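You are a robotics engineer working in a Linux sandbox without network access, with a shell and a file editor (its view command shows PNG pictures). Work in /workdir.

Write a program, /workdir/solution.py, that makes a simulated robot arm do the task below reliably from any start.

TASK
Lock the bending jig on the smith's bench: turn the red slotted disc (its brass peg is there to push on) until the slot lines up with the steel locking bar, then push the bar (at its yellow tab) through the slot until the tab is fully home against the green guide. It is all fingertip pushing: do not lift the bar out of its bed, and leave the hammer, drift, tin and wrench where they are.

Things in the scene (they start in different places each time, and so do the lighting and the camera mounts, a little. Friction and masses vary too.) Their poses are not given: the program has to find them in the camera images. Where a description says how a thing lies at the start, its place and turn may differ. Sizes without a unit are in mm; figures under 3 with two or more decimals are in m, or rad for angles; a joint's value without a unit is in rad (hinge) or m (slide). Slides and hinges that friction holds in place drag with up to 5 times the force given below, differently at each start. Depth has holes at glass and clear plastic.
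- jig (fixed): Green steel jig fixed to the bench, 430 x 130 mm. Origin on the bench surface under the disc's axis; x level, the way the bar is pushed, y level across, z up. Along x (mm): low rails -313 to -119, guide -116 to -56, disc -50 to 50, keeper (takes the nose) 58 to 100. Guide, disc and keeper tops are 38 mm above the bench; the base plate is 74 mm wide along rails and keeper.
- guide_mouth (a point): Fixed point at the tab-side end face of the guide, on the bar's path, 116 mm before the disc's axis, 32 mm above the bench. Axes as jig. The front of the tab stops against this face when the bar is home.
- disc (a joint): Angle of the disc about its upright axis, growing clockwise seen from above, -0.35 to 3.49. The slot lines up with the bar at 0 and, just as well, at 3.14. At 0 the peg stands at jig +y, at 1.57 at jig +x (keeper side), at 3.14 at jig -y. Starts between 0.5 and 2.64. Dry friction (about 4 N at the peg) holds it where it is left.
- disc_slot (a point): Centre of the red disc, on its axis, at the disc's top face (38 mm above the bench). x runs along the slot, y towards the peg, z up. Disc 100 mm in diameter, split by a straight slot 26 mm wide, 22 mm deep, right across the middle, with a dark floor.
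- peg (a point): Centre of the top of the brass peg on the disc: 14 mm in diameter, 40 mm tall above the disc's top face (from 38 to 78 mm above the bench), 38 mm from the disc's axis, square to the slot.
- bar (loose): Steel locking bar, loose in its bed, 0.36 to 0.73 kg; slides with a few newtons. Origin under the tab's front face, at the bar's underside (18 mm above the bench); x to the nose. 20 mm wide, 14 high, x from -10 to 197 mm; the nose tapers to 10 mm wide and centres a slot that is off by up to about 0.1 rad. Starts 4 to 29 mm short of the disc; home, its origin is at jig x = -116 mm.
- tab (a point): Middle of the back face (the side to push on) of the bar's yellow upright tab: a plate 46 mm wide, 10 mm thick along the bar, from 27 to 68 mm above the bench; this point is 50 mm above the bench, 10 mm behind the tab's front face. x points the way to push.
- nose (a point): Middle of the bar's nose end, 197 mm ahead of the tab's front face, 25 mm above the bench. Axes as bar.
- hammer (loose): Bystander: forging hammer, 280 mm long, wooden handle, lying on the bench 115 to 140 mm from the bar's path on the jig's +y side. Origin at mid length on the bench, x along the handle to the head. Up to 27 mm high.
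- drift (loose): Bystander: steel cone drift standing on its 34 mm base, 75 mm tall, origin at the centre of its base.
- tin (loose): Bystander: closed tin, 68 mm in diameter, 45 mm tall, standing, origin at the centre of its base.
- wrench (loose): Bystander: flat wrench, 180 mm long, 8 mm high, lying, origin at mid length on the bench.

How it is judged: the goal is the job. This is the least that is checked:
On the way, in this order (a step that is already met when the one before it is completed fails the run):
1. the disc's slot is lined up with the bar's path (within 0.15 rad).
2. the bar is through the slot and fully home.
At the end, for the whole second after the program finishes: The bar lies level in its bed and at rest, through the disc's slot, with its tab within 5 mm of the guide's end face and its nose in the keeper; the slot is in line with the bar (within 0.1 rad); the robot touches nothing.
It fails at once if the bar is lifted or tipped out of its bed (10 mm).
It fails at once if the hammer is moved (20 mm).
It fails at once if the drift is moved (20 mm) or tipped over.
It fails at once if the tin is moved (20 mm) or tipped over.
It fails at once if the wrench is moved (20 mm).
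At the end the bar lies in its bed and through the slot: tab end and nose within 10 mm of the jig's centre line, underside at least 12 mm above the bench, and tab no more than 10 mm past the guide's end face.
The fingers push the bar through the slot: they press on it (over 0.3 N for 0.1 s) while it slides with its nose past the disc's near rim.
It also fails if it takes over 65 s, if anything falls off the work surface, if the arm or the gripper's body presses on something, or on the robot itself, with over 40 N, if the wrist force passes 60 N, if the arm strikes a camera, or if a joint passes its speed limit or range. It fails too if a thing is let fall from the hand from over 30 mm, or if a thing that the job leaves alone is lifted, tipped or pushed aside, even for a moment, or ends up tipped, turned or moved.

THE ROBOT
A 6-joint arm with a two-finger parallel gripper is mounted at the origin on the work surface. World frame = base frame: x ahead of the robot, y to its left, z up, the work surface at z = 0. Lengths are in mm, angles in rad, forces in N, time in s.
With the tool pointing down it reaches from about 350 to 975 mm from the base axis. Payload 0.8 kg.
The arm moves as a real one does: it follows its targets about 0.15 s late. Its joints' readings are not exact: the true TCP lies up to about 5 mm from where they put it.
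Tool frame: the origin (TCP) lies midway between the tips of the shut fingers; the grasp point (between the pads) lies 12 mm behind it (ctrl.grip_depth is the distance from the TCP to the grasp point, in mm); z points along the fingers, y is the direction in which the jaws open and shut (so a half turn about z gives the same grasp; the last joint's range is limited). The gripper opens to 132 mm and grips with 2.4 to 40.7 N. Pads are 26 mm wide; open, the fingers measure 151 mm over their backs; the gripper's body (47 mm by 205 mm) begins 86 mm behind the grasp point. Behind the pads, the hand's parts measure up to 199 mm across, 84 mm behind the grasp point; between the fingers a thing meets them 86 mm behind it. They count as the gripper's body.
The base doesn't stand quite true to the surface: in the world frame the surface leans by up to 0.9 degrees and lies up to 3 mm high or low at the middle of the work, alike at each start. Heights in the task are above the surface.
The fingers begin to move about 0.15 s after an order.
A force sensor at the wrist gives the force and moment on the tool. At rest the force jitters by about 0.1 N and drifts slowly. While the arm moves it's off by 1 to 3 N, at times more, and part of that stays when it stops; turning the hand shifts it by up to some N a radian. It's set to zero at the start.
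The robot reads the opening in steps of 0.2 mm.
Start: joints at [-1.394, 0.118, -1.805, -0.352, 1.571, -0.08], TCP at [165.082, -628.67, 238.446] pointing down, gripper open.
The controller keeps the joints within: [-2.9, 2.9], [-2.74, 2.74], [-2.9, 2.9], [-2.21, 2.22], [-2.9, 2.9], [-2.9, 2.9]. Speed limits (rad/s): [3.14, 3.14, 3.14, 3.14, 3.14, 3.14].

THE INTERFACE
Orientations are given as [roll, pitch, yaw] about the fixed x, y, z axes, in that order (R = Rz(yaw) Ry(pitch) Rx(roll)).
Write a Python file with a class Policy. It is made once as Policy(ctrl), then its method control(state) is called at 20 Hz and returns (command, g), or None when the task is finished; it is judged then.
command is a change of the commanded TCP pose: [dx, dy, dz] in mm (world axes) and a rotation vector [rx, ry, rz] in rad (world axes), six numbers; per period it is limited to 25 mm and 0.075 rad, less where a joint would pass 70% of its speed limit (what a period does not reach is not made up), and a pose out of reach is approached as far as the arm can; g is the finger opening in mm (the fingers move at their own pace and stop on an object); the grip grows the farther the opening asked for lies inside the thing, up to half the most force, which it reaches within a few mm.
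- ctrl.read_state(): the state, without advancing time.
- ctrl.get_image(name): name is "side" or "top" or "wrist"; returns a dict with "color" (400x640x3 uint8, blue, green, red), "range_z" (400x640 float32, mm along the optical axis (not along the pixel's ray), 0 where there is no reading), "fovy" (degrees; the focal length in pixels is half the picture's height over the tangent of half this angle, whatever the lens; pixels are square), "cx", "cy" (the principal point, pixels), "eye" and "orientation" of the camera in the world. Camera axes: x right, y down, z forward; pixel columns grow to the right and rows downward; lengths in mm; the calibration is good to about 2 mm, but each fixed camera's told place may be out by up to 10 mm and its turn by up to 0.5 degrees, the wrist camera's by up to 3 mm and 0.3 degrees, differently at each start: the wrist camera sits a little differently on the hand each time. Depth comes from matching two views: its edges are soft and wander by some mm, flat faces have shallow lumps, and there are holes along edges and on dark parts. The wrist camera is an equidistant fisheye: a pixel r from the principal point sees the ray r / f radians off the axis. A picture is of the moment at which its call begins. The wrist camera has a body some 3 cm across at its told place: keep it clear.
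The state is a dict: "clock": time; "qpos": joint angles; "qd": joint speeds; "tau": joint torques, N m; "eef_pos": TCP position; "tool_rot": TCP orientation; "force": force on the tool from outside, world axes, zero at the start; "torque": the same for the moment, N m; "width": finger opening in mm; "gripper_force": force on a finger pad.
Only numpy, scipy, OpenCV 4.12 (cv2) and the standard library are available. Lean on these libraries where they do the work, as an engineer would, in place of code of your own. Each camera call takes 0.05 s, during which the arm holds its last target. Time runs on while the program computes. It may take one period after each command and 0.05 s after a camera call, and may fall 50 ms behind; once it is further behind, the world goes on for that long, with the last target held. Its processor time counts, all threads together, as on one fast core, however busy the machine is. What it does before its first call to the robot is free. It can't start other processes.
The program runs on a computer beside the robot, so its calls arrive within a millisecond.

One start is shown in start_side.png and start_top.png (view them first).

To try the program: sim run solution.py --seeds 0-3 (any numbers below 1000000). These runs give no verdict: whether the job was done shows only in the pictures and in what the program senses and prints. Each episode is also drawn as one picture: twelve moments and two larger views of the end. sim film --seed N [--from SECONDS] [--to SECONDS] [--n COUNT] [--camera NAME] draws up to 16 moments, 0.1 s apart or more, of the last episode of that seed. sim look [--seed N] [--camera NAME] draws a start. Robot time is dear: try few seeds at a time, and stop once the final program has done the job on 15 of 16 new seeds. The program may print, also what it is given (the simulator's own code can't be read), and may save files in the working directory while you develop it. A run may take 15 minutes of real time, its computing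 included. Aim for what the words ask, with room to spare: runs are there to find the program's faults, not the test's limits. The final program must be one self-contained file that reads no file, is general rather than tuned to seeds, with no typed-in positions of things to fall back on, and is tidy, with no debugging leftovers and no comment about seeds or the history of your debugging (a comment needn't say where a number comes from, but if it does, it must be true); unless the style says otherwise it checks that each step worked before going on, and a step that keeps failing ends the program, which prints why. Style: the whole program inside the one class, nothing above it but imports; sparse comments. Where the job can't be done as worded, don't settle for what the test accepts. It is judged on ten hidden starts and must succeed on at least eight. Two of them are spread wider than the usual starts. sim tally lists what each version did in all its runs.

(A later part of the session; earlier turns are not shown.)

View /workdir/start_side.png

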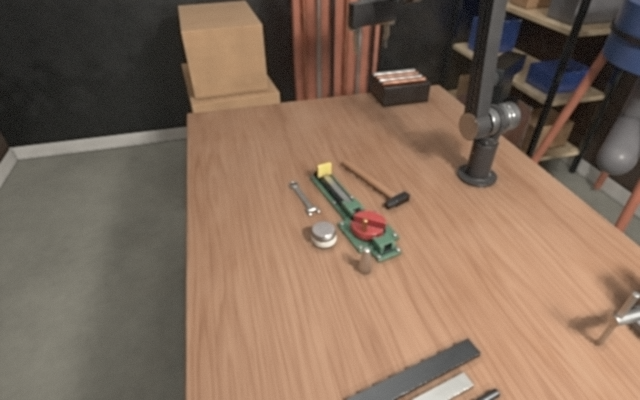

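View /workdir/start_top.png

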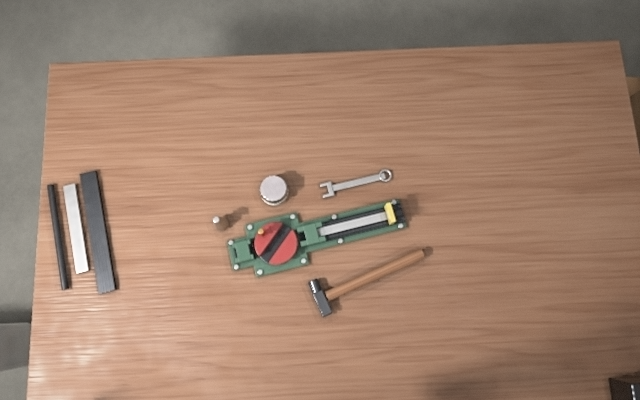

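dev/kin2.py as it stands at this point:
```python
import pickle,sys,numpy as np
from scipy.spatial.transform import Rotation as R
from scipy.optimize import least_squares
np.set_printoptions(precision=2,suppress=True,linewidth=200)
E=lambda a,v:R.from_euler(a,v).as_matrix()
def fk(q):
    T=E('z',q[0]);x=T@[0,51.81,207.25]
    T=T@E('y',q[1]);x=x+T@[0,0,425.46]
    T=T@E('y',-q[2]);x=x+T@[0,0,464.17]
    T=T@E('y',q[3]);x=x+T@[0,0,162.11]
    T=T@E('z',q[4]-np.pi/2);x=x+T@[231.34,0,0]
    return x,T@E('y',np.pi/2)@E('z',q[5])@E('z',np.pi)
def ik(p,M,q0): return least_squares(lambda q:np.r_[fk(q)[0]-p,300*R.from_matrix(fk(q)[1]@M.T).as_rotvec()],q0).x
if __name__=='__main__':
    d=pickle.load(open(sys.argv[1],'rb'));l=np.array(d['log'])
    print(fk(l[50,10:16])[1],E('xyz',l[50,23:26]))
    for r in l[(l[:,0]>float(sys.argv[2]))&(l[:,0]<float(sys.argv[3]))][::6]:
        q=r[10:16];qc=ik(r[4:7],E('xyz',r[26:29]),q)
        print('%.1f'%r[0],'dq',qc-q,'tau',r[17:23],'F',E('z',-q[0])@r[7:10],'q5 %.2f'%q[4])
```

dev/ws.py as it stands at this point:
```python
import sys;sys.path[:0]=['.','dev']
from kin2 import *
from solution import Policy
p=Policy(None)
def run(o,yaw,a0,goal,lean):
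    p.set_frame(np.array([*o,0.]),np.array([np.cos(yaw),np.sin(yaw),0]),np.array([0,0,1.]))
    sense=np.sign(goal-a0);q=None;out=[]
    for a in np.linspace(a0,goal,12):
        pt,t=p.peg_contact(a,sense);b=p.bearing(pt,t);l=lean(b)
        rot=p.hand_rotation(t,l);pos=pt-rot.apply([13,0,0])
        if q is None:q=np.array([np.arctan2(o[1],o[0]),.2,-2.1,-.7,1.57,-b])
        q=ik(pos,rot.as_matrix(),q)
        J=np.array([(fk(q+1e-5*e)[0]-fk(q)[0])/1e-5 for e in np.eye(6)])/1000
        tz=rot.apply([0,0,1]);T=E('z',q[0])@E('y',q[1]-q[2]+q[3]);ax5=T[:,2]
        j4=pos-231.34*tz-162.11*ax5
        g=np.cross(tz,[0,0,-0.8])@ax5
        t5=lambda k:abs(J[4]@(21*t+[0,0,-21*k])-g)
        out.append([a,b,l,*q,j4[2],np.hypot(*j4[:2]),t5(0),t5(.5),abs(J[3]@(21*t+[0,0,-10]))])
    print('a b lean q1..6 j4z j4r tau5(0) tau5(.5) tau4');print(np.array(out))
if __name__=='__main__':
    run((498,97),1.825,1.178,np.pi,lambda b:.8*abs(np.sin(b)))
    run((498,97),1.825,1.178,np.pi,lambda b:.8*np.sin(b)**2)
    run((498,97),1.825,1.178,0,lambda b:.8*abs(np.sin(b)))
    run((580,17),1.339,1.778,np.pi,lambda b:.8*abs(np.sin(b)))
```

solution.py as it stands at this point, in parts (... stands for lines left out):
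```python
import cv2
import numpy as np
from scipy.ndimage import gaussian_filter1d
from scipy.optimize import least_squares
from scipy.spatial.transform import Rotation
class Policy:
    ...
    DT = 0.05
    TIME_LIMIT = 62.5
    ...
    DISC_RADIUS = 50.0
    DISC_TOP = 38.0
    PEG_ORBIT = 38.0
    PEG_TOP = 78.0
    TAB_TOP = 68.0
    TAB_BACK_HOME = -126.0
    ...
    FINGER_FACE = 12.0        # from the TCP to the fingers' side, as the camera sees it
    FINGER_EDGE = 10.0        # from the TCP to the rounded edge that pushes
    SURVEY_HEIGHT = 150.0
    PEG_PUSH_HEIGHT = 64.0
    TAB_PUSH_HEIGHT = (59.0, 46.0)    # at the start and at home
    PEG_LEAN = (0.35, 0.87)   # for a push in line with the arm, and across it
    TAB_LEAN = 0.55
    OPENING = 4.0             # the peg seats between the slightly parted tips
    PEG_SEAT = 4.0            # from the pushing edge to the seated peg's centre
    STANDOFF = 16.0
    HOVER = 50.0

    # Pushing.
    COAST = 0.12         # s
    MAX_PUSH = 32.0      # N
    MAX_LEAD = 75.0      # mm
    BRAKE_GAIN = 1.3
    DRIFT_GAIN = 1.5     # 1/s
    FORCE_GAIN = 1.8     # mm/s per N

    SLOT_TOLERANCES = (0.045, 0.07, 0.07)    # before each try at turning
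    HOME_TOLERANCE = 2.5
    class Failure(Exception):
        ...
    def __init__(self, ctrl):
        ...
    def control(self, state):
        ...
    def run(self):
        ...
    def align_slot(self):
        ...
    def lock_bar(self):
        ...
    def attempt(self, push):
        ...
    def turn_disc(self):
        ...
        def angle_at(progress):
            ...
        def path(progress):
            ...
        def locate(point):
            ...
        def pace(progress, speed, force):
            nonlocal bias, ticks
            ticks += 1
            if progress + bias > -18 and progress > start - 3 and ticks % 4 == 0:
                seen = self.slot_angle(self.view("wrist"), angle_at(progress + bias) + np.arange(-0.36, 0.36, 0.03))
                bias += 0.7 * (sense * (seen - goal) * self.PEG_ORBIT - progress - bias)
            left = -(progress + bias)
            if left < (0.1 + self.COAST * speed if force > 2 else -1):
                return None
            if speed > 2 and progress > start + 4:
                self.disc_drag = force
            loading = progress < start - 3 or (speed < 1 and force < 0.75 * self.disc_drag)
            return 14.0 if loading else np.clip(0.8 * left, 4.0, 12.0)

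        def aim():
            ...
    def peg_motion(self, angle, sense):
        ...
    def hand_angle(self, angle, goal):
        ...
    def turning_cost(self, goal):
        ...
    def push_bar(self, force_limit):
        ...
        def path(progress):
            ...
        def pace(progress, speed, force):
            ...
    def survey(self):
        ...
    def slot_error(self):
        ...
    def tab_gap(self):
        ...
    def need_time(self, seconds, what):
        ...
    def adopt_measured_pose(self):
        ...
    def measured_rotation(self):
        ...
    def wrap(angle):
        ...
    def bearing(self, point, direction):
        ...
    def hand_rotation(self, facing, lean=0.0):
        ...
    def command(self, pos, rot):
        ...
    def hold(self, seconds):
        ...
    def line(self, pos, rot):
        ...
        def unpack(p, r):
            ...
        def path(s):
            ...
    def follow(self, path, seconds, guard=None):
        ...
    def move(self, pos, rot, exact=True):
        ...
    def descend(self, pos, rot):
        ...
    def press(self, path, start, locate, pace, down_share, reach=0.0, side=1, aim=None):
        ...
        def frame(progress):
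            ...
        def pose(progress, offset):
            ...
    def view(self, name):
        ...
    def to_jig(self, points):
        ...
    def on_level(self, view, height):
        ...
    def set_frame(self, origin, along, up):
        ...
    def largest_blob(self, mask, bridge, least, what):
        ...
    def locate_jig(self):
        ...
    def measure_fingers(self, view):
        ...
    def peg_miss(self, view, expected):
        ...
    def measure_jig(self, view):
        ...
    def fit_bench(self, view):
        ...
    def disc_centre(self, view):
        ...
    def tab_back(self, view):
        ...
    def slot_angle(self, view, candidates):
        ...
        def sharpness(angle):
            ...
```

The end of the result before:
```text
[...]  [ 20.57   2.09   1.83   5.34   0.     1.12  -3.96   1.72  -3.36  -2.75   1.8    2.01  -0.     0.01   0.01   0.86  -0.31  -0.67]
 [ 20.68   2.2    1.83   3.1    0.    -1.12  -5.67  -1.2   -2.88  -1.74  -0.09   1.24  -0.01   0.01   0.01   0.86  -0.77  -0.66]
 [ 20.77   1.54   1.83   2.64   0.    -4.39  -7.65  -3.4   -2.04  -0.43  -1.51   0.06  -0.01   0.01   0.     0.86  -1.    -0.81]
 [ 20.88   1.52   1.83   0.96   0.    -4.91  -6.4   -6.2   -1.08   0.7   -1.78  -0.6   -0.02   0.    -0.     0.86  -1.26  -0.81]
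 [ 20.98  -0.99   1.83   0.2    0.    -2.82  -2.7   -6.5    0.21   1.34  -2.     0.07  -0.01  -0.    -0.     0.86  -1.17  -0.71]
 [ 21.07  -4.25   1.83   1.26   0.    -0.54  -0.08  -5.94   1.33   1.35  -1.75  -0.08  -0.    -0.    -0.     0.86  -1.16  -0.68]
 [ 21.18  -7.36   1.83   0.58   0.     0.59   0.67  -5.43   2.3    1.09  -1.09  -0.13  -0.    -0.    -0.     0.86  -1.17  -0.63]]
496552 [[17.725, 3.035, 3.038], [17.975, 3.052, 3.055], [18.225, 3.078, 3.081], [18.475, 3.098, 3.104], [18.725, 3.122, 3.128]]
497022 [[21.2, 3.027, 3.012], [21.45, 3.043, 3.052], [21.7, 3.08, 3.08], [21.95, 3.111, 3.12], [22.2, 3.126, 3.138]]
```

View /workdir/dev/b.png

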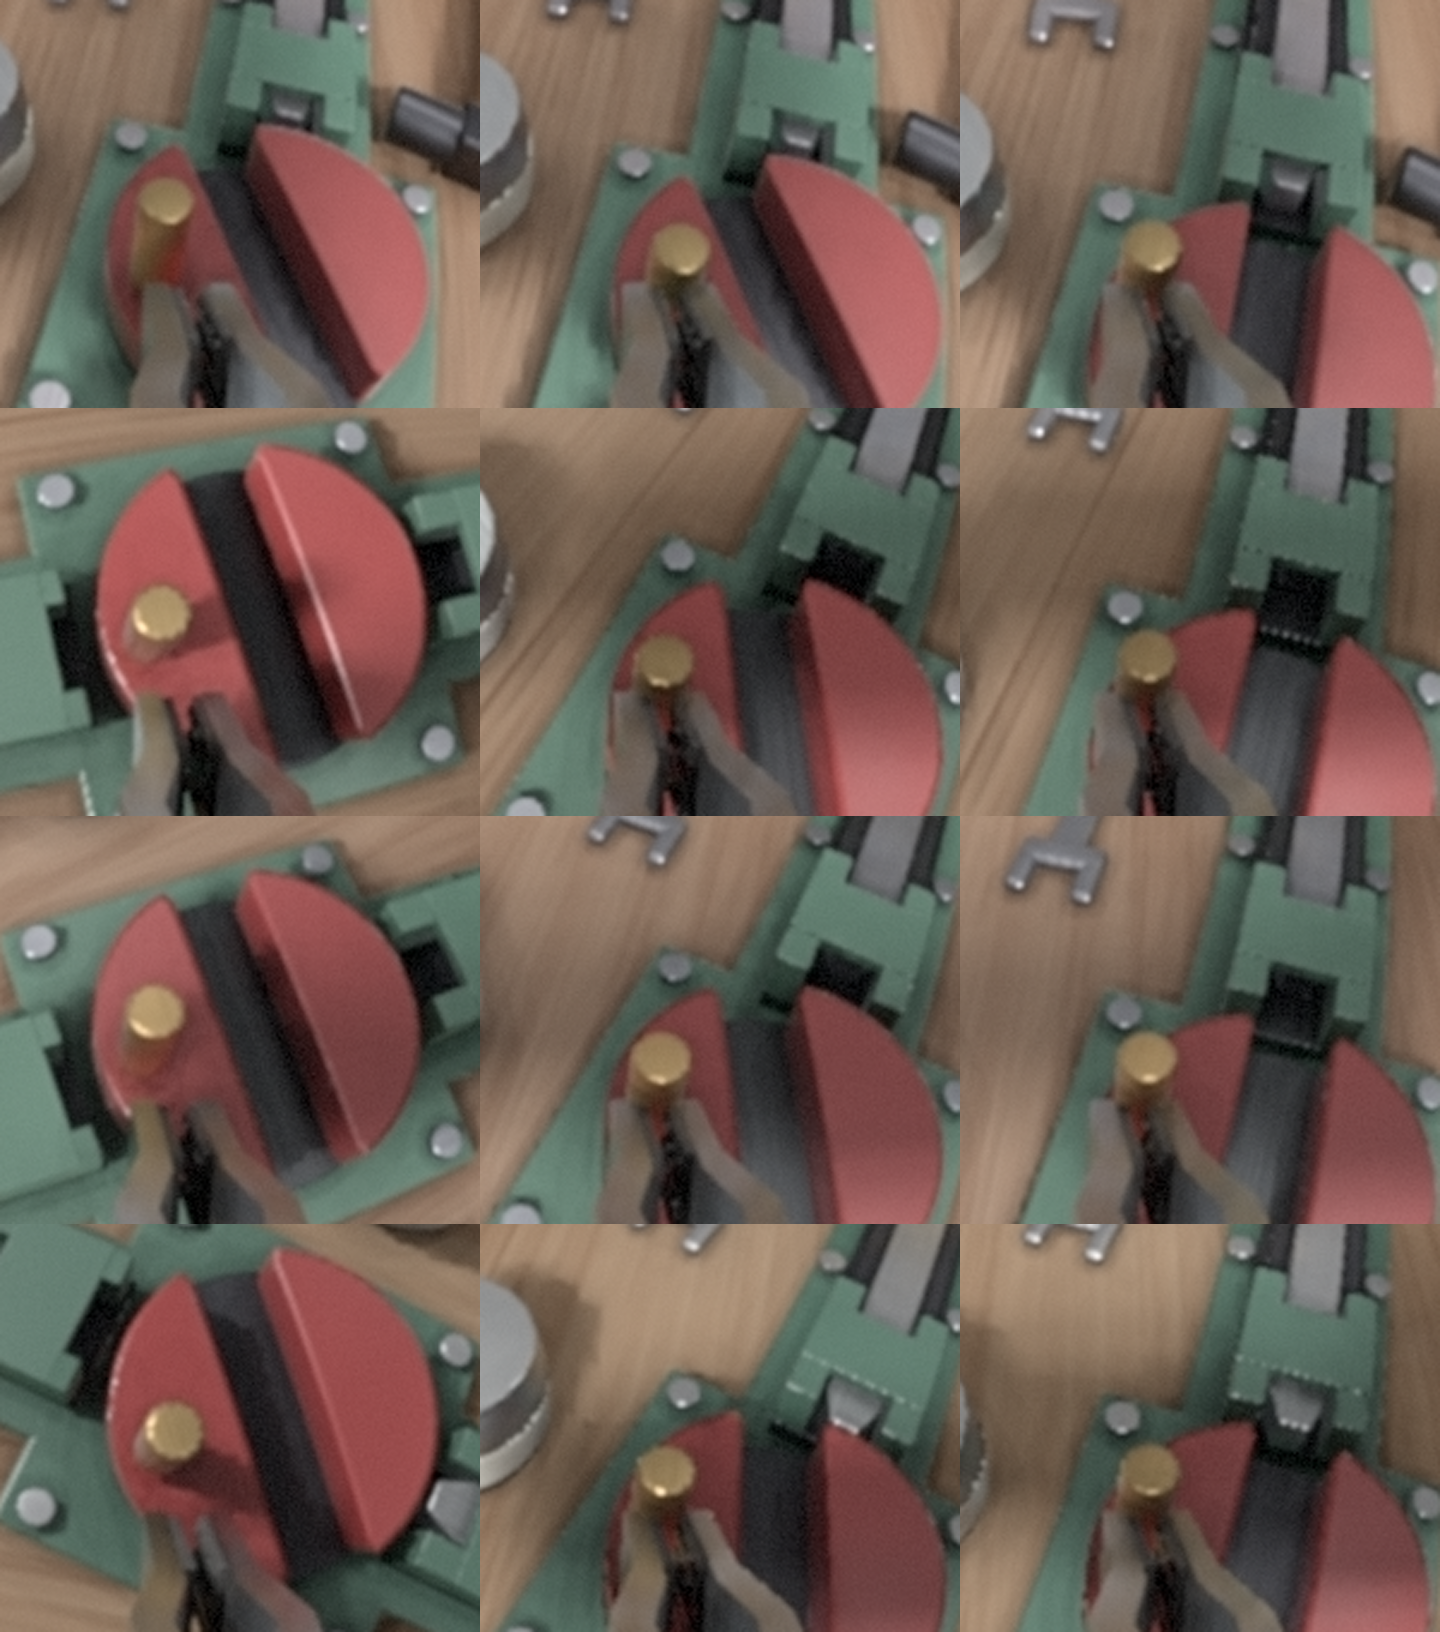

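```bash
cd /workdir; python3 - <<'E'
s=open('solution.py').read()
def rep(a,b):
    global s
    assert s.count(a)==1,a
    s=s.replace(a,b)
rep("(0.1 + self.COAST * speed","(self.RUN_ON + self.COAST * speed")
rep("    COAST = 0.12         # s\n","    RUN_ON = 0.7         # mm the peg moves on while the load comes off\n    COAST = 0.12         # s\n")
open('solution.py','w').write(s)
E
cat solution.py
```

```text
import cv2
import numpy as np
from scipy.ndimage import gaussian_filter1d
from scipy.optimize import least_squares
from scipy.spatial.transform import Rotation


class Policy:
    """Turns the disc by its peg, then pushes the bar home, both with the tips of the nearly shut fingers."""

    DT = 0.05
    TIME_LIMIT = 62.5

    # Jig, in mm; heights are above the bench.
    DISC_RADIUS = 50.0
    DISC_TOP = 38.0
    PEG_ORBIT = 38.0
    PEG_TOP = 78.0
    TAB_TOP = 68.0
    TAB_BACK_HOME = -126.0

    # Hand, in mm and rad.
    FINGER_FACE = 12.0        # from the TCP to the fingers' side, as the camera sees it
    FINGER_EDGE = 10.0        # from the TCP to the rounded edge that pushes
    SURVEY_HEIGHT = 150.0
    PEG_PUSH_HEIGHT = 64.0
    TAB_PUSH_HEIGHT = (59.0, 46.0)    # at the start and at home
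    PEG_LEAN = (0.35, 0.87)   # for a push in line with the arm, and across it
    TAB_LEAN = 0.55
    OPENING = 4.0             # the peg seats between the slightly parted tips
    PEG_SEAT = 4.0            # from the pushing edge to the seated peg's centre
    STANDOFF = 16.0
    HOVER = 50.0

    # Pushing.
    RUN_ON = 0.7         # mm the peg moves on while the load comes off
    COAST = 0.12         # s
    MAX_PUSH = 32.0      # N
    MAX_LEAD = 75.0      # mm
    BRAKE_GAIN = 1.3
    DRIFT_GAIN = 1.5     # 1/s
    FORCE_GAIN = 1.8     # mm/s per N

    SLOT_TOLERANCES = (0.045, 0.07, 0.07)    # before each try at turning
    HOME_TOLERANCE = 2.5

    class Failure(Exception):
        pass

    def __init__(self, ctrl):
        cv2.setNumThreads(1)
        self.ctrl = ctrl
        self.state = None
        self.pos = self.rot = None        # commanded TCP pose
        self.origin = self.axes = None    # jig frame in the world
        self.angle = None                 # disc angle
        self.tab = None                   # back face of the tab, jig x and y
        self.finger_shift = np.zeros(3)   # where the wrist camera sees the fingers, from their told place
        self.disc_drag = 0.0              # force that last turned the disc
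        self.steps = self.run()

    def control(self, state):
        self.state = state
        command = next(self.steps, None)
        return None if command is None else (command, self.OPENING)

    # ---- the job ----

    def run(self):
        self.adopt_measured_pose()
        try:
            self.locate_jig()
            yield from self.survey()
            yield from self.align_slot()
            yield from self.lock_bar()
            print(f"Locked: tab gap {self.tab_gap():.1f} mm, slot off by {self.slot_error():.3f} rad.")
        except self.Failure as reason:
            print(f"Giving up: {reason}.")
        yield from self.hold(0.3)

    def align_slot(self):
        for tolerance in self.SLOT_TOLERANCES:
            if abs(self.slot_error()) <= tolerance:
                return
            self.need_time(20, "turn the disc")
            yield from self.attempt(self.turn_disc())
        if abs(self.slot_error()) > tolerance:
            raise self.Failure(f"the slot stays {self.slot_error():.2f} rad out of line")

    def lock_bar(self):
        for force_limit in (20.0, 28.0, 28.0):
            self.need_time(9, "push the bar")
            yield from self.attempt(self.push_bar(force_limit))
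            if abs(self.tab_gap()) <= self.HOME_TOLERANCE:
                break
        else:
            raise self.Failure(f"the tab stays {self.tab_gap():.1f} mm short of the guide")
        if abs(self.slot_error()) > 0.1:
            raise self.Failure(f"the bar is home but the slot reads {self.slot_error():.2f} rad out of line")

    def attempt(self, push):
        """Runs a push, rises clear and looks at what came of it."""
        try:
            yield from push
        except self.Failure as reason:
            print(f"Push broken off: {reason}.")
        yield from self.move(self.pos + [0, 0, self.HOVER], self.rot, exact=False)
        yield from self.survey()

    def turn_disc(self):
        goal = min((0.0, np.pi), key=self.turning_cost)
        sense = np.sign(goal - self.angle)
        start = -abs(goal - self.angle) * self.PEG_ORBIT
        bias, ticks = 0.0, 0

        # Progress is in mm along the peg's circle, zero at the goal.
        def angle_at(progress):
            return goal + sense * progress / self.PEG_ORBIT

        def path(progress):
            peg, push = self.peg_motion(angle_at(progress), sense)
            spot, facing = self.peg_motion(self.hand_angle(angle_at(progress), goal), sense)
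            lean = np.interp(np.sin(self.bearing(spot, facing)) ** 2, (0, 1), self.PEG_LEAN)
            return peg, push, facing, lean

        def locate(point):
            x, y, _ = self.to_jig(point)
            return sense * (np.pi / 2 - np.arctan2(y, x) - goal) * self.PEG_ORBIT

        def pace(progress, speed, force):
            nonlocal bias, ticks
            ticks += 1
            if progress + bias > -18 and progress > start - 3 and ticks % 4 == 0:
                seen = self.slot_angle(self.view("wrist"), angle_at(progress + bias) + np.arange(-0.36, 0.36, 0.03))
                bias += 0.7 * (sense * (seen - goal) * self.PEG_ORBIT - progress - bias)
            left = -(progress + bias)
            if left < (self.RUN_ON + self.COAST * speed if force > 2 else -1):
                return None
            if speed > 2 and progress > start + 4:
                self.disc_drag = force
            loading = progress < start - 3 or (speed < 1 and force < 0.75 * self.disc_drag)
            return 14.0 if loading else np.clip(0.8 * left, 4.0, 12.0)

        def aim():
            self.origin = self.origin + self.peg_miss(self.view("wrist"), path(start)[0])

        yield from self.press(path, start, locate, pace, down_share=0.6, reach=self.PEG_SEAT, aim=aim)

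    def peg_motion(self, angle, sense):
        """The peg's place at pushing height and its direction of travel, in the world."""
        disc = self.axes @ Rotation.from_euler("z", -angle).as_matrix()
        return self.origin + disc @ [0, self.PEG_ORBIT, self.PEG_PUSH_HEIGHT], sense * disc[:, 0]

    def hand_angle(self, angle, goal):
        """The hand turns with the disc, but keeps still while it makes contact and while it finishes."""
        low, high = sorted((self.angle, goal))
        margin = min(0.3, (high - low) / 2)
        return np.clip(angle, low + margin, high - margin)

    def turning_cost(self, goal):
        """The turn's length, plus a penalty if it would take the last joint near its limit."""
        sense = np.sign(goal - self.angle)
        angles = self.hand_angle(np.linspace(self.angle, goal, 30), goal)
        widest = max(abs(self.bearing(*self.peg_motion(angle, sense))) for angle in angles)
        return abs(goal - self.angle) + 20 * max(0, widest - 2.4)

    def push_bar(self, force_limit):
        along = self.axes[:, 0]
        home = self.origin + self.TAB_BACK_HOME * along
        start = -self.tab_gap()
        drag = [0.0]

        # Progress is in mm along the bar's path, zero at home. The fingers slide down the tab as
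        # they go, which holds the bar's tail down so that its nose does not dip before the keeper.
        def path(progress):
            height = np.interp(progress, (-150, 0), self.TAB_PUSH_HEIGHT)
            return home + progress * along + height * self.axes[:, 2], along, along, self.TAB_LEAN

        def pace(progress, speed, force):
            if speed > 8:
                drag.append(force)
            seated = progress > -8 and speed < 1 and force > np.median(drag[-40:]) + 0.3 * force_limit
            if seated or force > force_limit or progress > 12:
                return None
            return 30.0 if progress < -15 else 18.0

        side = 1 if abs(self.bearing(home + start * along, along)) < 2.0 else -1
        yield from self.press(path, start, lambda point: (point - home) @ along, pace, down_share=0.5, side=side)

    def survey(self):
        """Looks down on the disc from where the whole jig is in view, and measures it."""
        for _ in range(3):
            self.need_time(3, "look at the jig")
            pos = self.origin + self.axes @ [-45, 76, self.SURVEY_HEIGHT]
            yield from self.move(pos, self.hand_rotation(-self.axes[:, 1]))
            try:
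                return self.measure_jig(self.view("wrist"))
            except self.Failure as reason:
                trouble = reason
        raise trouble

    def slot_error(self):
        return (self.angle + np.pi / 2) % np.pi - np.pi / 2

    def tab_gap(self):
        return self.TAB_BACK_HOME - self.tab[0]

    def need_time(self, seconds, what):
        if self.state["clock"] + seconds > self.TIME_LIMIT:
            raise self.Failure(f"no time left to {what}")

    # ---- motion ----

    def adopt_measured_pose(self):
        self.pos = np.array(self.state["eef_pos"], float)
        self.rot = self.measured_rotation()

    def measured_rotation(self):
        return Rotation.from_euler("xyz", self.state["tool_rot"])

    @staticmethod
    def wrap(angle):
        return (angle + np.pi) % (2 * np.pi) - np.pi

    def bearing(self, point, direction):
        """Angle of a direction from straight away from the base."""
        return self.wrap(np.arctan2(direction[1], direction[0]) - np.arctan2(point[1], point[0]))

    def hand_rotation(self, facing, lean=0.0):
        return Rotation.from_euler("xyz", [np.pi, -lean, np.arctan2(facing[1], facing[0])])

    def command(self, pos, rot):
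        shift, turn = pos - self.pos, (rot * self.rot.inv()).as_rotvec()
        share = 1 / max(1, np.linalg.norm(shift) / 20, np.linalg.norm(turn) / 0.065)
        self.pos, self.rot = self.pos + share * shift, Rotation.from_rotvec(share * turn) * self.rot
        return share * np.r_[shift, turn]

    def hold(self, seconds):
        for _ in range(round(seconds / self.DT)):
            yield np.zeros(6)

    def line(self, pos, rot):
        """A straight path on which the hand never faces the base, where the last joint's range ends."""
        flip = Rotation.from_euler("x", np.pi)

        def unpack(p, r):
            roll, pitch, yaw = (r * flip).as_euler("xyz")
            azimuth = np.arctan2(p[1], p[0])
            return np.r_[p, roll, pitch, azimuth + self.wrap(yaw - azimuth)]

        begin = unpack(self.pos, self.rot)
        change = unpack(pos, rot) - begin

        def path(s):
            pose = begin + s * change
            return pose[:3], Rotation.from_euler("xyz", pose[3:]) * flip

        return path

    def follow(self, path, seconds, guard=None):
        """Runs along path(0..1) with eased ends; returns True if the guard stopped it."""
        count = int(np.ceil(seconds / self.DT))
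        ticks = np.arange(count) + 0.5
        speed = np.sin(np.pi / 2 * np.minimum(np.minimum(ticks, count - ticks) / 10, 1))
        for s in np.cumsum(speed) / speed.sum():
            if guard and guard():
                return True
            yield self.command(*path(s))
        return False

    def move(self, pos, rot, exact=True):
        for _ in range(2):
            path = self.line(pos, rot)
            turn = 2 * (path(0.5)[1] * self.rot.inv()).magnitude()
            yield from self.follow(path, 0.35 + max(np.linalg.norm(pos - self.pos) / 250, turn / 1.1))
            if not exact:
                return
            yield from self.hold(0.4)
            tilt = (self.measured_rotation() * rot.inv()).magnitude()
            if np.linalg.norm(self.state["eef_pos"] - pos) < 3 and tilt < 0.015:
                return
            self.adopt_measured_pose()

    def descend(self, pos, rot):
        rest = self.state["force"].copy()
        if (yield from self.follow(self.line(pos, rot), 1.3, lambda: self.state["force"][2] - rest[2] > 8)):
            raise self.Failure("the fingers met something on the way down")
        yield from self.hold(0.25)

    def press(self, path, start, locate, pace, down_share, reach=0.0, side=1, aim=None):
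        """Pushes with an edge of the fingertips until pace() returns None, then lets go.

        path(progress) gives the pushed point, which lies `reach` ahead of the fingers, its direction
        of travel, and the hand's facing and lean. The wrist is too weak for a hard sideways push, so
        the hand leans and bears down: the force then runs mostly along the fingers. The arm is soft,
        so the command is kept at an offset (ahead, aside, up) from the point that has been reached.
        """
        edge = self.finger_shift + [side * self.FINGER_EDGE, 0, 0]

        def frame(progress):
            point, push, facing, lean = path(progress)
            axes = np.column_stack([push, np.cross(self.axes[:, 2], push), self.axes[:, 2]])
            return point, axes, facing, self.hand_rotation(side * facing, side * lean)

        def pose(progress, offset):
            point, axes, facing, rot = frame(progress)
            return point + axes @ offset - reach * facing - rot.apply(edge), rot

        offset = np.array([-self.STANDOFF, 0, 0])
        yield from self.move(*pose(start, offset + [0, 0, self.HOVER]))
        yield from self.descend(*pose(start, offset))
        if aim:
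            aim()
            yield from self.move(*pose(start, offset), exact=False)

        rest = self.state["force"].copy()
        guide, speed, easing = start, 0.0, 0
        progress = clock = trouble = None
        while not easing or offset[0] > -self.STANDOFF:
            point = self.state["eef_pos"] + self.measured_rotation().apply(edge) + reach * frame(guide)[2]
            before, progress = progress, locate(point)
            if before is not None:
                speed += 0.4 * ((progress - before) / (self.state["clock"] - clock) - speed)
            clock = self.state["clock"]
            target, axes, _, _ = frame(max(progress, start))
            drift, force = (target - point) @ axes, (rest - self.state["force"]) @ axes

            wanted = None
            if not easing:
                try:
                    self.need_time(3, "finish the push")
                    if abs(drift[1]) > 9 or not -9 < drift[2] < 16:
                        raise self.Failure("the fingers slipped")
                    if offset[0] > self.MAX_LEAD or force[0] > self.MAX_PUSH:
                        raise self.Failure("the part will not move")
                    wanted = pace(progress, speed, force[0])
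                except self.Failure as reason:
                    trouble = reason
            if wanted is None:
                easing += 1
                back = self.DT * (55 if easing <= 3 else 28)
                offset[0] -= back
                offset[1:] *= 1 - back / max(offset[0], 15)
            else:
                step = np.clip(0.35 * (progress + 0.2 * speed - guide), 0, 2 * wanted * self.DT)
                guide += step
                offset[0] += self.DT * (wanted - self.BRAKE_GAIN * max(0, speed - wanted)) - step

            grip = np.clip((force[0] - 3) / 9, 0, 1)
            excess = force[1:] + [0, down_share * force[0]]
            offset[1:] += self.DT * ((1 - 0.6 * grip) * self.DRIFT_GAIN * drift[1:] - grip * self.FORCE_GAIN * excess)
            yield self.command(*pose(guide, offset))

        yield from self.hold(0.2)
        if trouble:
            raise trouble

    # ---- vision ----

    def view(self, name):
        """A picture with a world ray and a world point (NaN in depth holes) for each pixel."""
        image = self.ctrl.get_image(name)
        depth = image["range_z"]
        focal = depth.shape[0] / 2 / np.tan(np.radians(image["fovy"]) / 2)
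        row, col = np.indices(depth.shape)
        x, y = (col - image["cx"]) / focal, (row - image["cy"]) / focal
        if name == "wrist":
            off_axis = np.maximum(np.hypot(x, y), 1e-9)
            stretch = np.tan(off_axis) / off_axis
            x, y = x * stretch, y * stretch
        rays = np.dstack([x, y, np.ones_like(x)]) @ Rotation.from_euler("xyz", image["orientation"]).as_matrix().T
        blue, green, red = cv2.split(cv2.GaussianBlur(image["color"].astype(np.float32), (0, 0), 0.7))
        return {
            "eye": image["eye"],
            "rays": rays,
            "points": image["eye"] + rays * np.where(depth > 0, depth, np.nan)[..., None],
            "hsv": cv2.split(cv2.cvtColor(image["color"], cv2.COLOR_BGR2HSV)),
            "red": red,
            "redness": (red - 2 * green + blue) / (red + green + blue + 30),
        }

    def to_jig(self, points):
        return (points - self.origin) @ self.axes

    def on_level(self, view, height):
        """Jig x and y at which each pixel's ray crosses a height."""
        eye, rays = self.to_jig(view["eye"]), view["rays"] @ self.axes
        return eye[:2] + rays[..., :2] * (height - eye[2]) / np.minimum(rays[..., 2:], -1e-3)

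    def set_frame(self, origin, along, up):
        across = np.cross(up, along)
        axes = np.column_stack([np.cross(across, up), across, up])
        self.origin, self.axes = origin, axes / np.linalg.norm(axes, axis=0)

    def largest_blob(self, mask, bridge, least, what):
        joined = cv2.dilate(mask.astype(np.uint8), np.ones((bridge, bridge), np.uint8))
        labels = cv2.connectedComponents(joined)[1]
        sizes = np.bincount(labels[mask], minlength=1)
        if sizes.max() < least:
            raise self.Failure(f"cannot see {what}")
        return mask & (labels == sizes.argmax())

    def locate_jig(self):
        """Rough jig frame from the overhead camera."""
        view = self.view("top")
        points, (hue, saturation, value) = view["points"], view["hsv"]
        low = np.abs(points[..., 2] - 20) < 45
        green = low & (hue > 45) & (hue < 95) & (saturation > 30) & (value > 45)
        green = self.largest_blob(green, 15, 300, "the green jig")
        near_jig = cv2.dilate(green.astype(np.uint8), np.ones((41, 41), np.uint8)) > 0
        red = low & near_jig & (view["redness"] > np.median(view["redness"][low]) + 0.07)
        red = self.largest_blob(red, 15, 150, "the red disc")
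        centre, plate = points[red].mean(0), points[green][:, :2]
        along = np.linalg.eigh(np.cov(plate.T))[1][:, 1]
        reach = np.percentile((plate - centre[:2]) @ along, [2, 98])
        along = along * -np.sign(reach.sum())
        self.set_frame(centre - [0, 0, self.DISC_TOP], np.r_[along, 0], np.array([0, 0, 1.0]))

    def measure_fingers(self, view):
        points = (view["points"] - self.state["eef_pos"]) @ self.measured_rotation().as_matrix()
        face = points[(np.abs(points - [11, 0, -14]) < [6, 22, 8]).all(2)]
        if len(face) < 50:
            raise self.Failure("cannot see the fingers")
        self.finger_shift = np.array([np.median(face[:, 0]) - self.FINGER_FACE, face[:, 1].mean(), 0])

    def peg_miss(self, view, expected):
        """The level step from where the peg should be to where it is seen."""
        points = (view["points"] - expected) @ self.axes
        top = np.abs(points[..., 2] - (self.PEG_TOP - self.PEG_PUSH_HEIGHT + 2)) < 8
        top &= np.linalg.norm(points[..., :2], axis=2) < 17
        top = self.largest_blob(top, 3, 60, "the peg ahead of the fingers")
        return self.axes[:, :2] @ points[top].mean(0)[:2]

    def measure_jig(self, view):
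        self.measure_fingers(view)
        self.fit_bench(view)
        centre = self.disc_centre(view)
        tab = self.tab_back(view)
        tab_world = self.origin + self.axes[:, :2] @ tab
        origin = self.origin + self.axes[:, :2] @ centre
        # The tab gives the jig's direction only while it is far from the disc.
        along = origin - tab_world if np.linalg.norm(tab - centre) > 220 else self.axes[:, 0]
        self.set_frame(origin, along, self.axes[:, 2])
        self.tab = self.to_jig(tab_world)[:2]

        slot = self.slot_angle(view, np.arange(0, np.pi, 0.03))
        points = self.to_jig(view["points"])
        tall = (np.abs(points[..., 2] - 70) < 15) & (np.linalg.norm(points[..., :2], axis=2) < self.DISC_RADIUS)
        if tall.sum() < 15:
            raise self.Failure("cannot see the peg")
        peg = np.median(points[tall], axis=0)
        peg_angle = np.pi / 2 - np.arctan2(peg[1], peg[0])
        self.angle = slot + np.pi * np.round((peg_angle - slot) / np.pi)
        if abs(self.angle - peg_angle) > 0.25:
            raise self.Failure("the peg and the slot disagree about the disc's angle")

    def fit_bench(self, view):
        points = self.to_jig(view["points"][::5, ::5].reshape(-1, 3))
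        points = points[(np.abs(points - [-100, 0, 0]) < [280, 220, 30]).all(1) & (np.abs(points[:, 1]) > 45)]
        if len(points) < 500:
            raise self.Failure("cannot see the bench")
        design = np.c_[points[:, :2], np.ones(len(points))]
        a, b, c = least_squares(lambda p: design @ p - points[:, 2], [0, 0, np.median(points[:, 2])],
                                jac=lambda p: design, loss="cauchy", f_scale=1.5, x_scale=[0.01, 0.01, 1]).x
        self.set_frame(self.origin + c * self.axes[:, 2], self.axes[:, 0], self.axes @ [-a, -b, 1])

    def disc_centre(self, view):
        flat = self.on_level(view, self.DISC_TOP)
        height = self.to_jig(view["points"])[..., 2]
        red = (view["redness"] > 0.07) & (np.linalg.norm(flat, axis=2) < 90) & ~(height > self.DISC_TOP + 10)
        red = cv2.morphologyEx(red.astype(np.uint8), cv2.MORPH_OPEN, np.ones((3, 3), np.uint8)) > 0
        red = self.largest_blob(red, 41, 1500, "the disc")
        rim = cv2.convexHull(flat[red].astype(np.float32))[:, 0].astype(float)
        fit = least_squares(lambda p: np.linalg.norm(rim - p[:2], axis=1) - p[2],
                            np.r_[flat[red].mean(0), self.DISC_RADIUS], loss="cauchy", f_scale=0.7).x
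        if abs(fit[2] - self.DISC_RADIUS) > 4:
            raise self.Failure("the red patch is not the size of the disc")
        return fit[:2]

    def tab_back(self, view):
        flat = self.on_level(view, self.TAB_TOP)
        hue, saturation, value = view["hsv"]
        chroma = saturation * value.astype(float)
        points = self.to_jig(view["points"])
        raised = (np.abs(points - [-215, 0, 60]) < [125, 45, 14]).all(2)
        raised = self.largest_blob(raised, 3, 60, "the tab")
        # The light's colour varies, so the tab's yellow is told from the bench's brown as both look now.
        bench = (np.abs(points - [-100, 0, 0]) < [250, 200, 4]).all(2)
        yellow = (hue > (np.median(hue[raised]) + np.median(hue[bench])) / 2) & (hue < 42)
        yellow &= chroma > 0.5 * np.median(chroma[raised])
        yellow &= cv2.dilate(raised.astype(np.uint8), np.ones((13, 13), np.uint8)) > 0
        yellow = cv2.morphologyEx(yellow.astype(np.uint8), cv2.MORPH_OPEN, np.ones((3, 3), np.uint8)) > 0
        outline = flat[self.largest_blob(yellow, 3, 120, "the yellow tab")]
        left, right = np.percentile(outline[:, 1], [1, 99])
        if abs(right - left - 46) > 8:
            raise self.Failure("the yellow patch is not the size of the tab")
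        # Seen from the disc's side, the far outline is the top edge of the back face.
        return np.array([np.percentile(outline[:, 0], 1), (left + right) / 2])

    def slot_angle(self, view, candidates):
        """The angle along which the red edges inside the disc stack up most sharply."""
        flat = self.on_level(view, self.DISC_TOP)
        above = (self.to_jig(view["points"])[..., 2] > self.DISC_TOP + 12).astype(np.uint8)
        inside = (np.linalg.norm(flat, axis=2) < self.DISC_RADIUS - 7) & (cv2.dilate(above, np.ones((9, 9), np.uint8)) == 0)
        if inside.sum() < 1000:
            raise self.Failure("cannot see the slot")
        xy, red = flat[inside], view["red"][inside]

        def sharpness(angle):
            bins = ((xy @ [np.sin(angle), np.cos(angle)] + self.DISC_RADIUS) * 4).astype(int)
            count = gaussian_filter1d(np.bincount(bins).astype(float), 2)
            profile = gaussian_filter1d(np.bincount(bins, red), 2) / (count + 1e-6)
            return np.sum(np.minimum(count[4:], count[:-4]) * (profile[4:] - profile[:-4]) ** 2)

        rough = max(candidates, key=sharpness)
        return max(rough + np.linspace(-0.03, 0.03, 21), key=sharpness)
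```

```bash
cd /workdir; python3 - <<'E'
s=open('solution.py').read()
def rep(a,b):
    global s
    assert s.count(a)==1,a
    s=s.replace(a,b)
rep('''            grip = np.clip((force[0] - 3) / 9, 0, 1)
            excess = force[1:] + [0, down_share * force[0]]
            offset[1:] += self.DT * ((1 - 0.6 * grip) * self.DRIFT_GAIN * drift[1:] - grip * self.FORCE_GAIN * excess)
''','''            # Across the push, steer by position when the load is light and mostly by force when it is heavy.
            heavy = np.clip((force[0] - 3) / 9, 0, 1)
            excess = force[1:] + [0, down_share * force[0]]
            offset[1:] += self.DT * ((1 - 0.6 * heavy) * self.DRIFT_GAIN * drift[1:] - heavy * self.FORCE_GAIN * excess)
''')
rep("            loading = progress","            # Hurry until the force nears what turned the disc before.\n            loading = progress")
open('solution.py','w').write(s)
E
cat > dev/ws.py <<'E'
import sys;sys.path[:0]=['.','dev']
from kin2 import *
from solution import Policy
p=Policy(None);rng=np.random.default_rng(0);lim=np.array([2.9,2.74,2.9,2.21,2.9,2.9]);res=[]
for k in range(150):
    o=[rng.uniform(420,720),rng.uniform(-100,300)];yaw=rng.uniform(1.0,2.15);p.angle=rng.uniform(.4,2.74)
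    p.set_frame(np.array([*o,0.]),np.array([np.cos(yaw),np.sin(yaw),0]),np.array([0,0,1.]))
    goal=min((0.,np.pi),key=p.turning_cost);sense=np.sign(goal-p.angle);poses=[(p.origin+p.axes@[-45,76,150],-p.axes[:,1],0)]
    for a in np.linspace(p.angle,goal,6):
        pt,_=p.peg_motion(a,sense);sp,f=p.peg_motion(p.hand_angle(a,goal),sense)
        poses.append((pt-14*f,f,np.interp(np.sin(p.bearing(sp,f))**2,(0,1),p.PEG_LEAN)))
    al=p.axes[:,0];side=1 if abs(p.bearing(p.origin-280*al,al))<2 else -1
    for x in (-310,-130): poses.append((p.origin+x*al+[0,0,45],side*al,side*.55))
    Q=[];Z=[]
    for pos,f,l in poses:
        rot=p.hand_rotation(f,l);q=ik(pos,rot.as_matrix(),np.array([np.arctan2(pos[1],pos[0]),.2,-2.1,-.7,1.57,-p.bearing(pos,f)]))
        Q.append(lim-abs(q));Z.append((pos-231.34*rot.apply([0,0,1])-162.11*(E('z',q[0])@E('y',q[1]-q[2]+q[3]))[:,2])[2])
    Q=np.array(Q);res.append([*o,yaw,p.angle,goal,abs(goal-p.angle),*Q.min(0),min(Z),Q.min(1).argmin()])
r=np.array(res);print(r.min(0),r.max(0));print(r[r[:,6:12].min(1)<.15])
E
python3 dev/ws.py
```

```text
[421.92 -99.88   1.01   0.41   0.     0.41   1.92   1.63   0.08   0.58   0.78   0.28 180.62   0.  ] [719.1  298.04   2.15   2.73   3.14   2.73   2.58   2.43   0.97   1.73   1.05   2.1  291.57   8.  ]
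[[438.87 190.35   1.1    1.32   3.14   1.82   2.06   2.25   0.12   0.73   0.79   0.5  191.29   8.  ]
 [480.65 275.16   1.11   0.41   3.14   2.73   2.14   2.32   0.08   0.71   0.78   0.46 185.63   7.  ]]
```

```bash
cd /workdir; sim run solution.py --seeds 100-107 | tee dev/f1
```

```text
seed 100: ran (37.14 s, 0.19 s of it while the program computed)
  peaks (forces smoothed over 0.04 s; joint_speed as a share of its limit): {'wrist_N': 22.61, 'joint_speed': 0.52}
  printed:
    Locked: tab gap 0.3 mm, slot off by -0.003 rad.
seed 101: ran (43.47 s, 0.17 s of it while the program computed)
  peaks (forces smoothed over 0.04 s; joint_speed as a share of its limit): {'wrist_N': 22.26, 'joint_speed': 0.49}
  printed:
    Locked: tab gap -0.1 mm, slot off by 0.003 rad.
seed 102: ran (40.51 s, 0.16 s of it while the program computed)
  peaks (forces smoothed over 0.04 s; joint_speed as a share of its limit): {'wrist_N': 19.46, 'joint_speed': 0.53}
  printed:
    Locked: tab gap 0.4 mm, slot off by -0.006 rad.
seed 103: ran (37.58 s, 0.13 s of it while the program computed)
  peaks (forces smoothed over 0.04 s; joint_speed as a share of its limit): {'wrist_N': 14.78, 'joint_speed': 0.45}
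  printed:
    Locked: tab gap -0.3 mm, slot off by -0.006 rad.
seed 104: ran (38.47 s, 0.17 s of it while the program computed)
  peaks (forces smoothed over 0.04 s; joint_speed as a share of its limit): {'wrist_N': 16.47, 'joint_speed': 0.52}
  printed:
    Locked: tab gap 0.1 mm, slot off by 0.009 rad.
seed 105: ran (39.13 s, 0.13 s of it while the program computed)
  peaks (forces smoothed over 0.04 s; joint_speed as a share of its limit): {'wrist_N': 13.97, 'joint_speed': 0.51}
  printed:
    Locked: tab gap -0.7 mm, slot off by -0.009 rad.
seed 106: ran (34.82 s, 0.17 s of it while the program computed)
  peaks (forces smoothed over 0.04 s; joint_speed as a share of its limit): {'wrist_N': 12.5, 'joint_speed': 0.5}
  printed:
    Locked: tab gap -0.1 mm, slot off by 0.018 rad.
seed 107: ran (35.74 s, 0.19 s of it while the program computed)
  peaks (forces smoothed over 0.04 s; joint_speed as a share of its limit): {'wrist_N': 12.7, 'joint_speed': 0.47}
  printed:
    Locked: tab gap 0.1 mm, slot off by -0.003 rad.
seed 100 drawn, picture: /workdir/pics/film_43_100.png
seed 101 drawn, picture: /workdir/pics/film_43_101.png
seed 102 drawn, picture: /workdir/pics/film_43_102.png
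seed 103 drawn, picture: /workdir/pics/film_43_103.png
seed 104 drawn, picture: /workdir/pics/film_43_104.png
seed 105 drawn, picture: /workdir/pics/film_43_105.png
seed 106 drawn, picture: /workdir/pics/film_43_106.png
seed 107 drawn, picture: /workdir/pics/film_43_107.png
8 run
```

```bash
cd /workdir; sim run solution.py --seeds 108-115 | tee dev/f2; sim tally; python3 - <<'E'
import cv2,glob,numpy as np
t=[]
for s in range(100,116):
    im=cv2.imread(glob.glob('pics/film_*_%d.png'%s)[0]);w=cv2.resize(im[675:1000,130:560],(450,340));cv2.putText(w,str(s),(5,335),0,.8,(0,255,255),2);t.append(w)
cv2.imwrite('dev/b.png',np.vstack([np.hstack(t[i:i+4]) for i in range(0,16,4)]))
E
```

View /workdir/dev/b.png

```text
seed 108: ran (43.79 s, 0.19 s of it while the program computed)
  peaks (forces smoothed over 0.04 s; joint_speed as a share of its limit): {'wrist_N': 19.69, 'joint_speed': 0.48}
  printed:
    Locked: tab gap 0.2 mm, slot off by 0.003 rad.
seed 109: ran (40.75 s, 0.2 s of it while the program computed)
  peaks (forces smoothed over 0.04 s; joint_speed as a share of its limit): {'wrist_N': 14.86, 'joint_speed': 0.49}
  printed:
    Locked: tab gap -1.1 mm, slot off by 0.003 rad.
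seed 110: ran (43.93 s, 0.18 s of it while the program computed)
  peaks (forces smoothed over 0.04 s; joint_speed as a share of its limit): {'wrist_N': 16.12, 'joint_speed': 0.48}
  printed:
    Locked: tab gap -0.4 mm, slot off by 0.000 rad.
seed 111: ran (37.5 s, 0.2 s of it while the program computed)
  peaks (forces smoothed over 0.04 s; joint_speed as a share of its limit): {'wrist_N': 11.57, 'joint_speed': 0.46}
  printed:
    Locked: tab gap -1.3 mm, slot off by 0.006 rad.
seed 112: ran (42.46 s, 0.16 s of it while the program computed)
  peaks (forces smoothed over 0.04 s; joint_speed as a share of its limit): {'wrist_N': 15.26, 'joint_speed': 0.55}
  printed:
    Locked: tab gap -0.1 mm, slot off by 0.003 rad.
seed 113: ran (41.37 s, 0.12 s of it while the program computed)
  peaks (forces smoothed over 0.04 s; joint_speed as a share of its limit): {'wrist_N': 18.03, 'joint_speed': 0.47}
  printed:
    Locked: tab gap -1.4 mm, slot off by -0.003 rad.
seed 114: ran (35.63 s, 0.07 s of it while the program computed)
  peaks (forces smoothed over 0.04 s; joint_speed as a share of its limit): {'wrist_N': 8.8, 'joint_speed': 0.48}
  printed:
    Locked: tab gap -0.5 mm, slot off by -0.003 rad.
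seed 115: ran (36.2 s, 0.1 s of it while the program computed)
  peaks (forces smoothed over 0.04 s; joint_speed as a share of its limit): {'wrist_N': 18.46, 'joint_speed': 0.51}
  printed:
    Locked: tab gap -1.1 mm, slot off by 0.003 rad.
seed 108 drawn, picture: /workdir/pics/film_51_108.png
seed 109 drawn, picture: /workdir/pics/film_51_109.png
seed 110 drawn, picture: /workdir/pics/film_51_110.png
seed 111 drawn, picture: /workdir/pics/film_51_111.png
seed 112 drawn, picture: /workdir/pics/film_51_112.png
seed 113 drawn, picture: /workdir/pics/film_51_113.png
seed 114 drawn, picture: /workdir/pics/film_51_114.png
seed 115 drawn, picture: /workdir/pics/film_51_115.png
8 run
version 1, dev/grab.py: 6 runs, on seeds 0-5; peak wrist force 0 N, highest fall 0 mm, largest shift of a thing to be left alone 0 mm
version 2, dev/hover.py: 3 runs, on seeds 0-2; peak wrist force 2 N, highest fall 0 mm, largest shift of a thing to be left alone 0 mm
version 3, dev/dbg.py: 3 runs, on seeds 0-2; peak wrist force 16 N, highest fall 0 mm, largest shift of a thing to be left alone 0 mm
version 4, dev/dbg.py: 3 runs, on seeds 0-2; peak wrist force 33 N, highest fall 0 mm, largest shift of a thing to be left alone 0 mm
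version 5, dev/dbg.py: 1 runs, on seeds 2; peak wrist force 21 N, highest fall 0 mm, largest shift of a thing to be left alone 0 mm
version 6, dev/dbg.py: 2 runs, on seeds 1-2; peak wrist force 27 N, highest fall 0 mm, largest shift of a thing to be left alone 0 mm
version 7, dev/dbg.py: 1 runs, on seeds 1; peak wrist force 27 N, highest fall 0 mm, largest shift of a thing to be left alone 0 mm
version 8, dev/dbg.py: 4 runs, on seeds 3-6; peak wrist force 27 N, highest fall 0 mm, largest shift of a thing to be left alone 0 mm
version 9, dev/dbg.py: 3 runs, on seeds 1,3,5; peak wrist force 31 N, highest fall 0 mm, largest shift of a thing to be left alone 0 mm
version 10, dev/dbg2.py: 3 runs, on seeds 2-3,6; peak wrist force 28 N, highest fall 0 mm, largest shift of a thing to be left alone 0 mm
version 11, dev/dbg.py: 6 runs, on seeds 6-11; peak wrist force 23 N, highest fall 0 mm, largest shift of a thing to be left alone 0 mm
version 12, solution.py as it stands: 16 runs, on seeds 100-115; peak wrist force 23 N, highest fall 0 mm, largest shift of a thing to be left alone 0 mm
```

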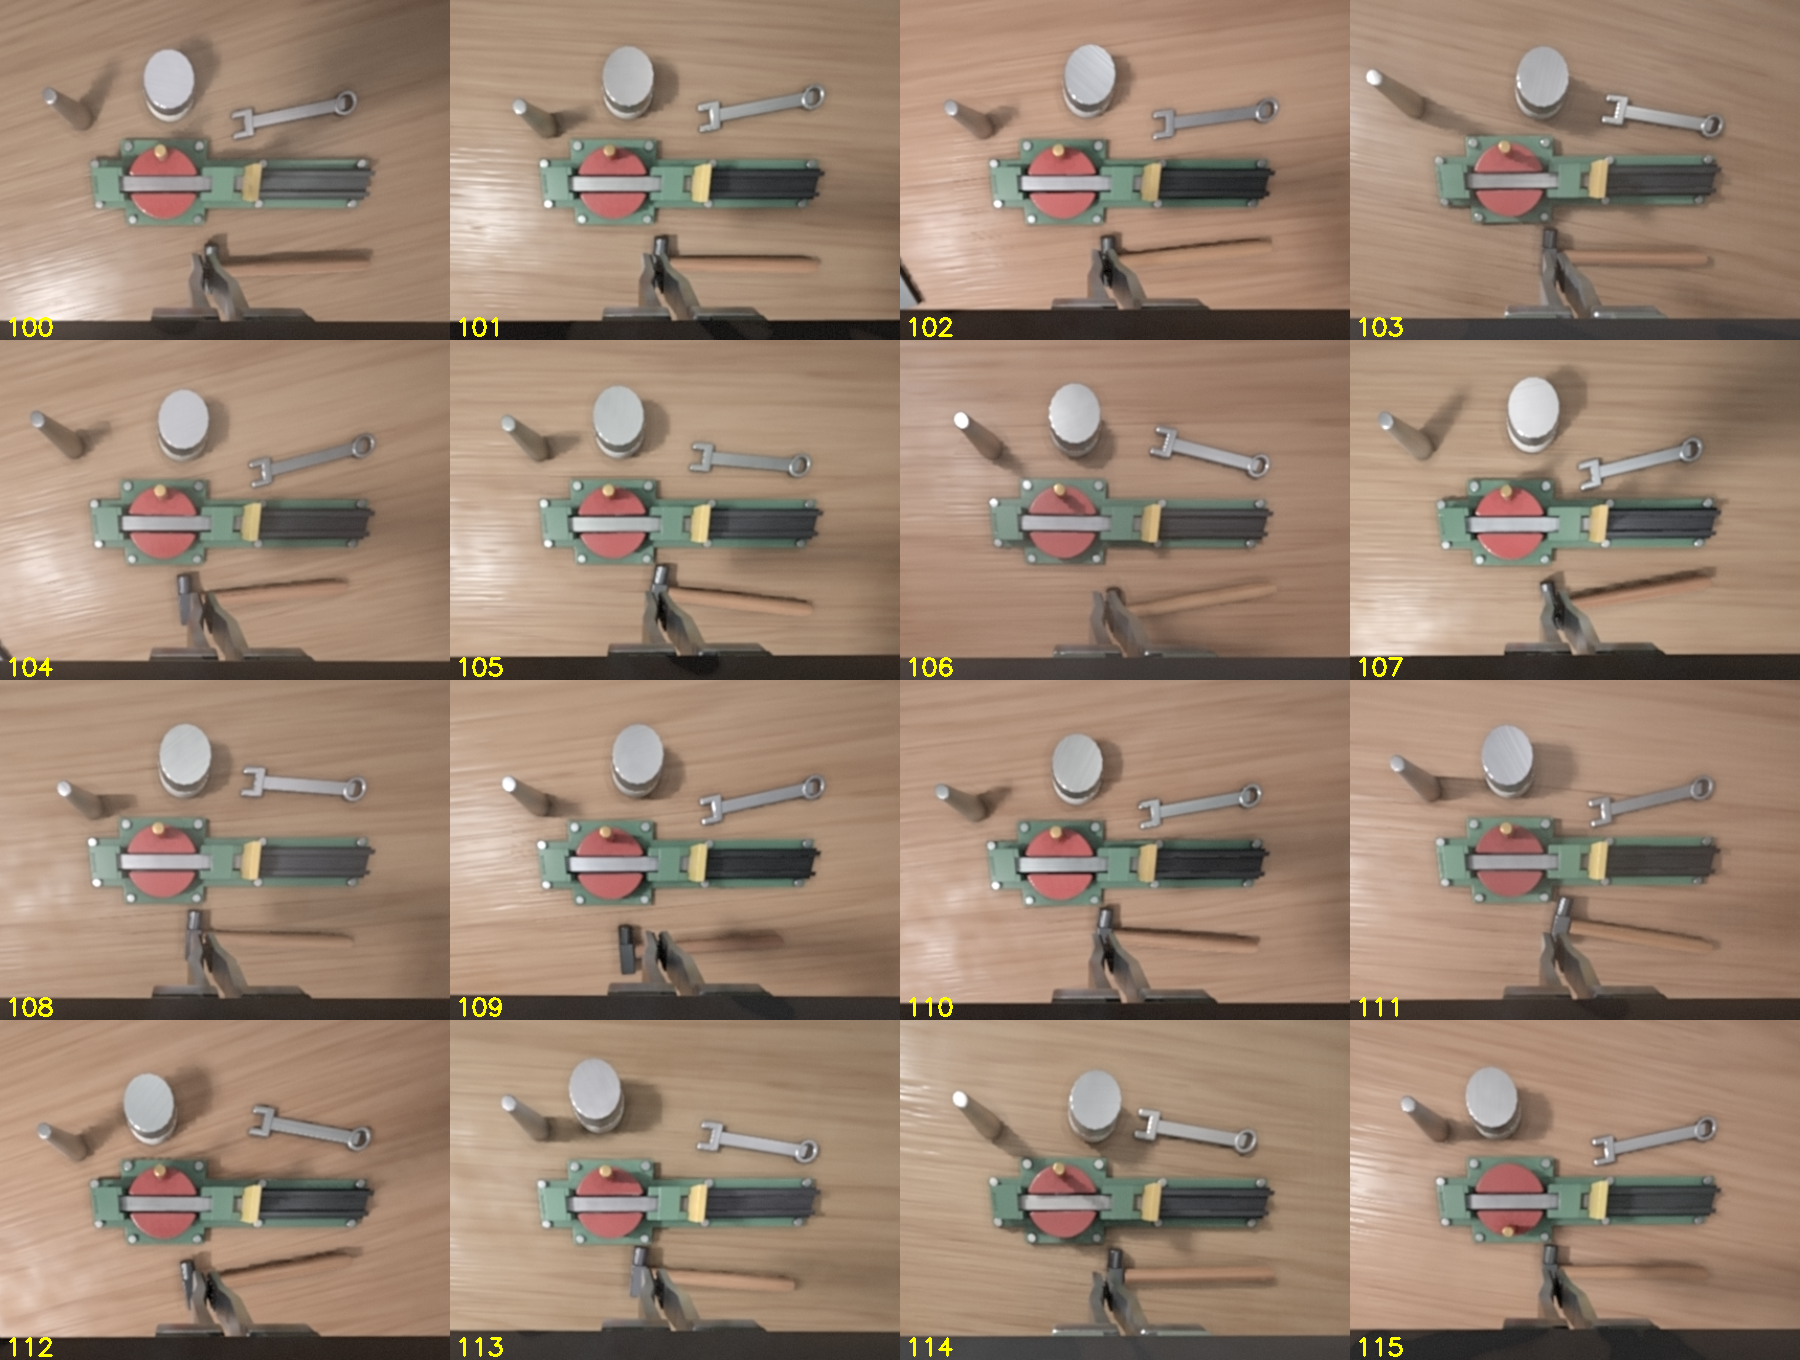

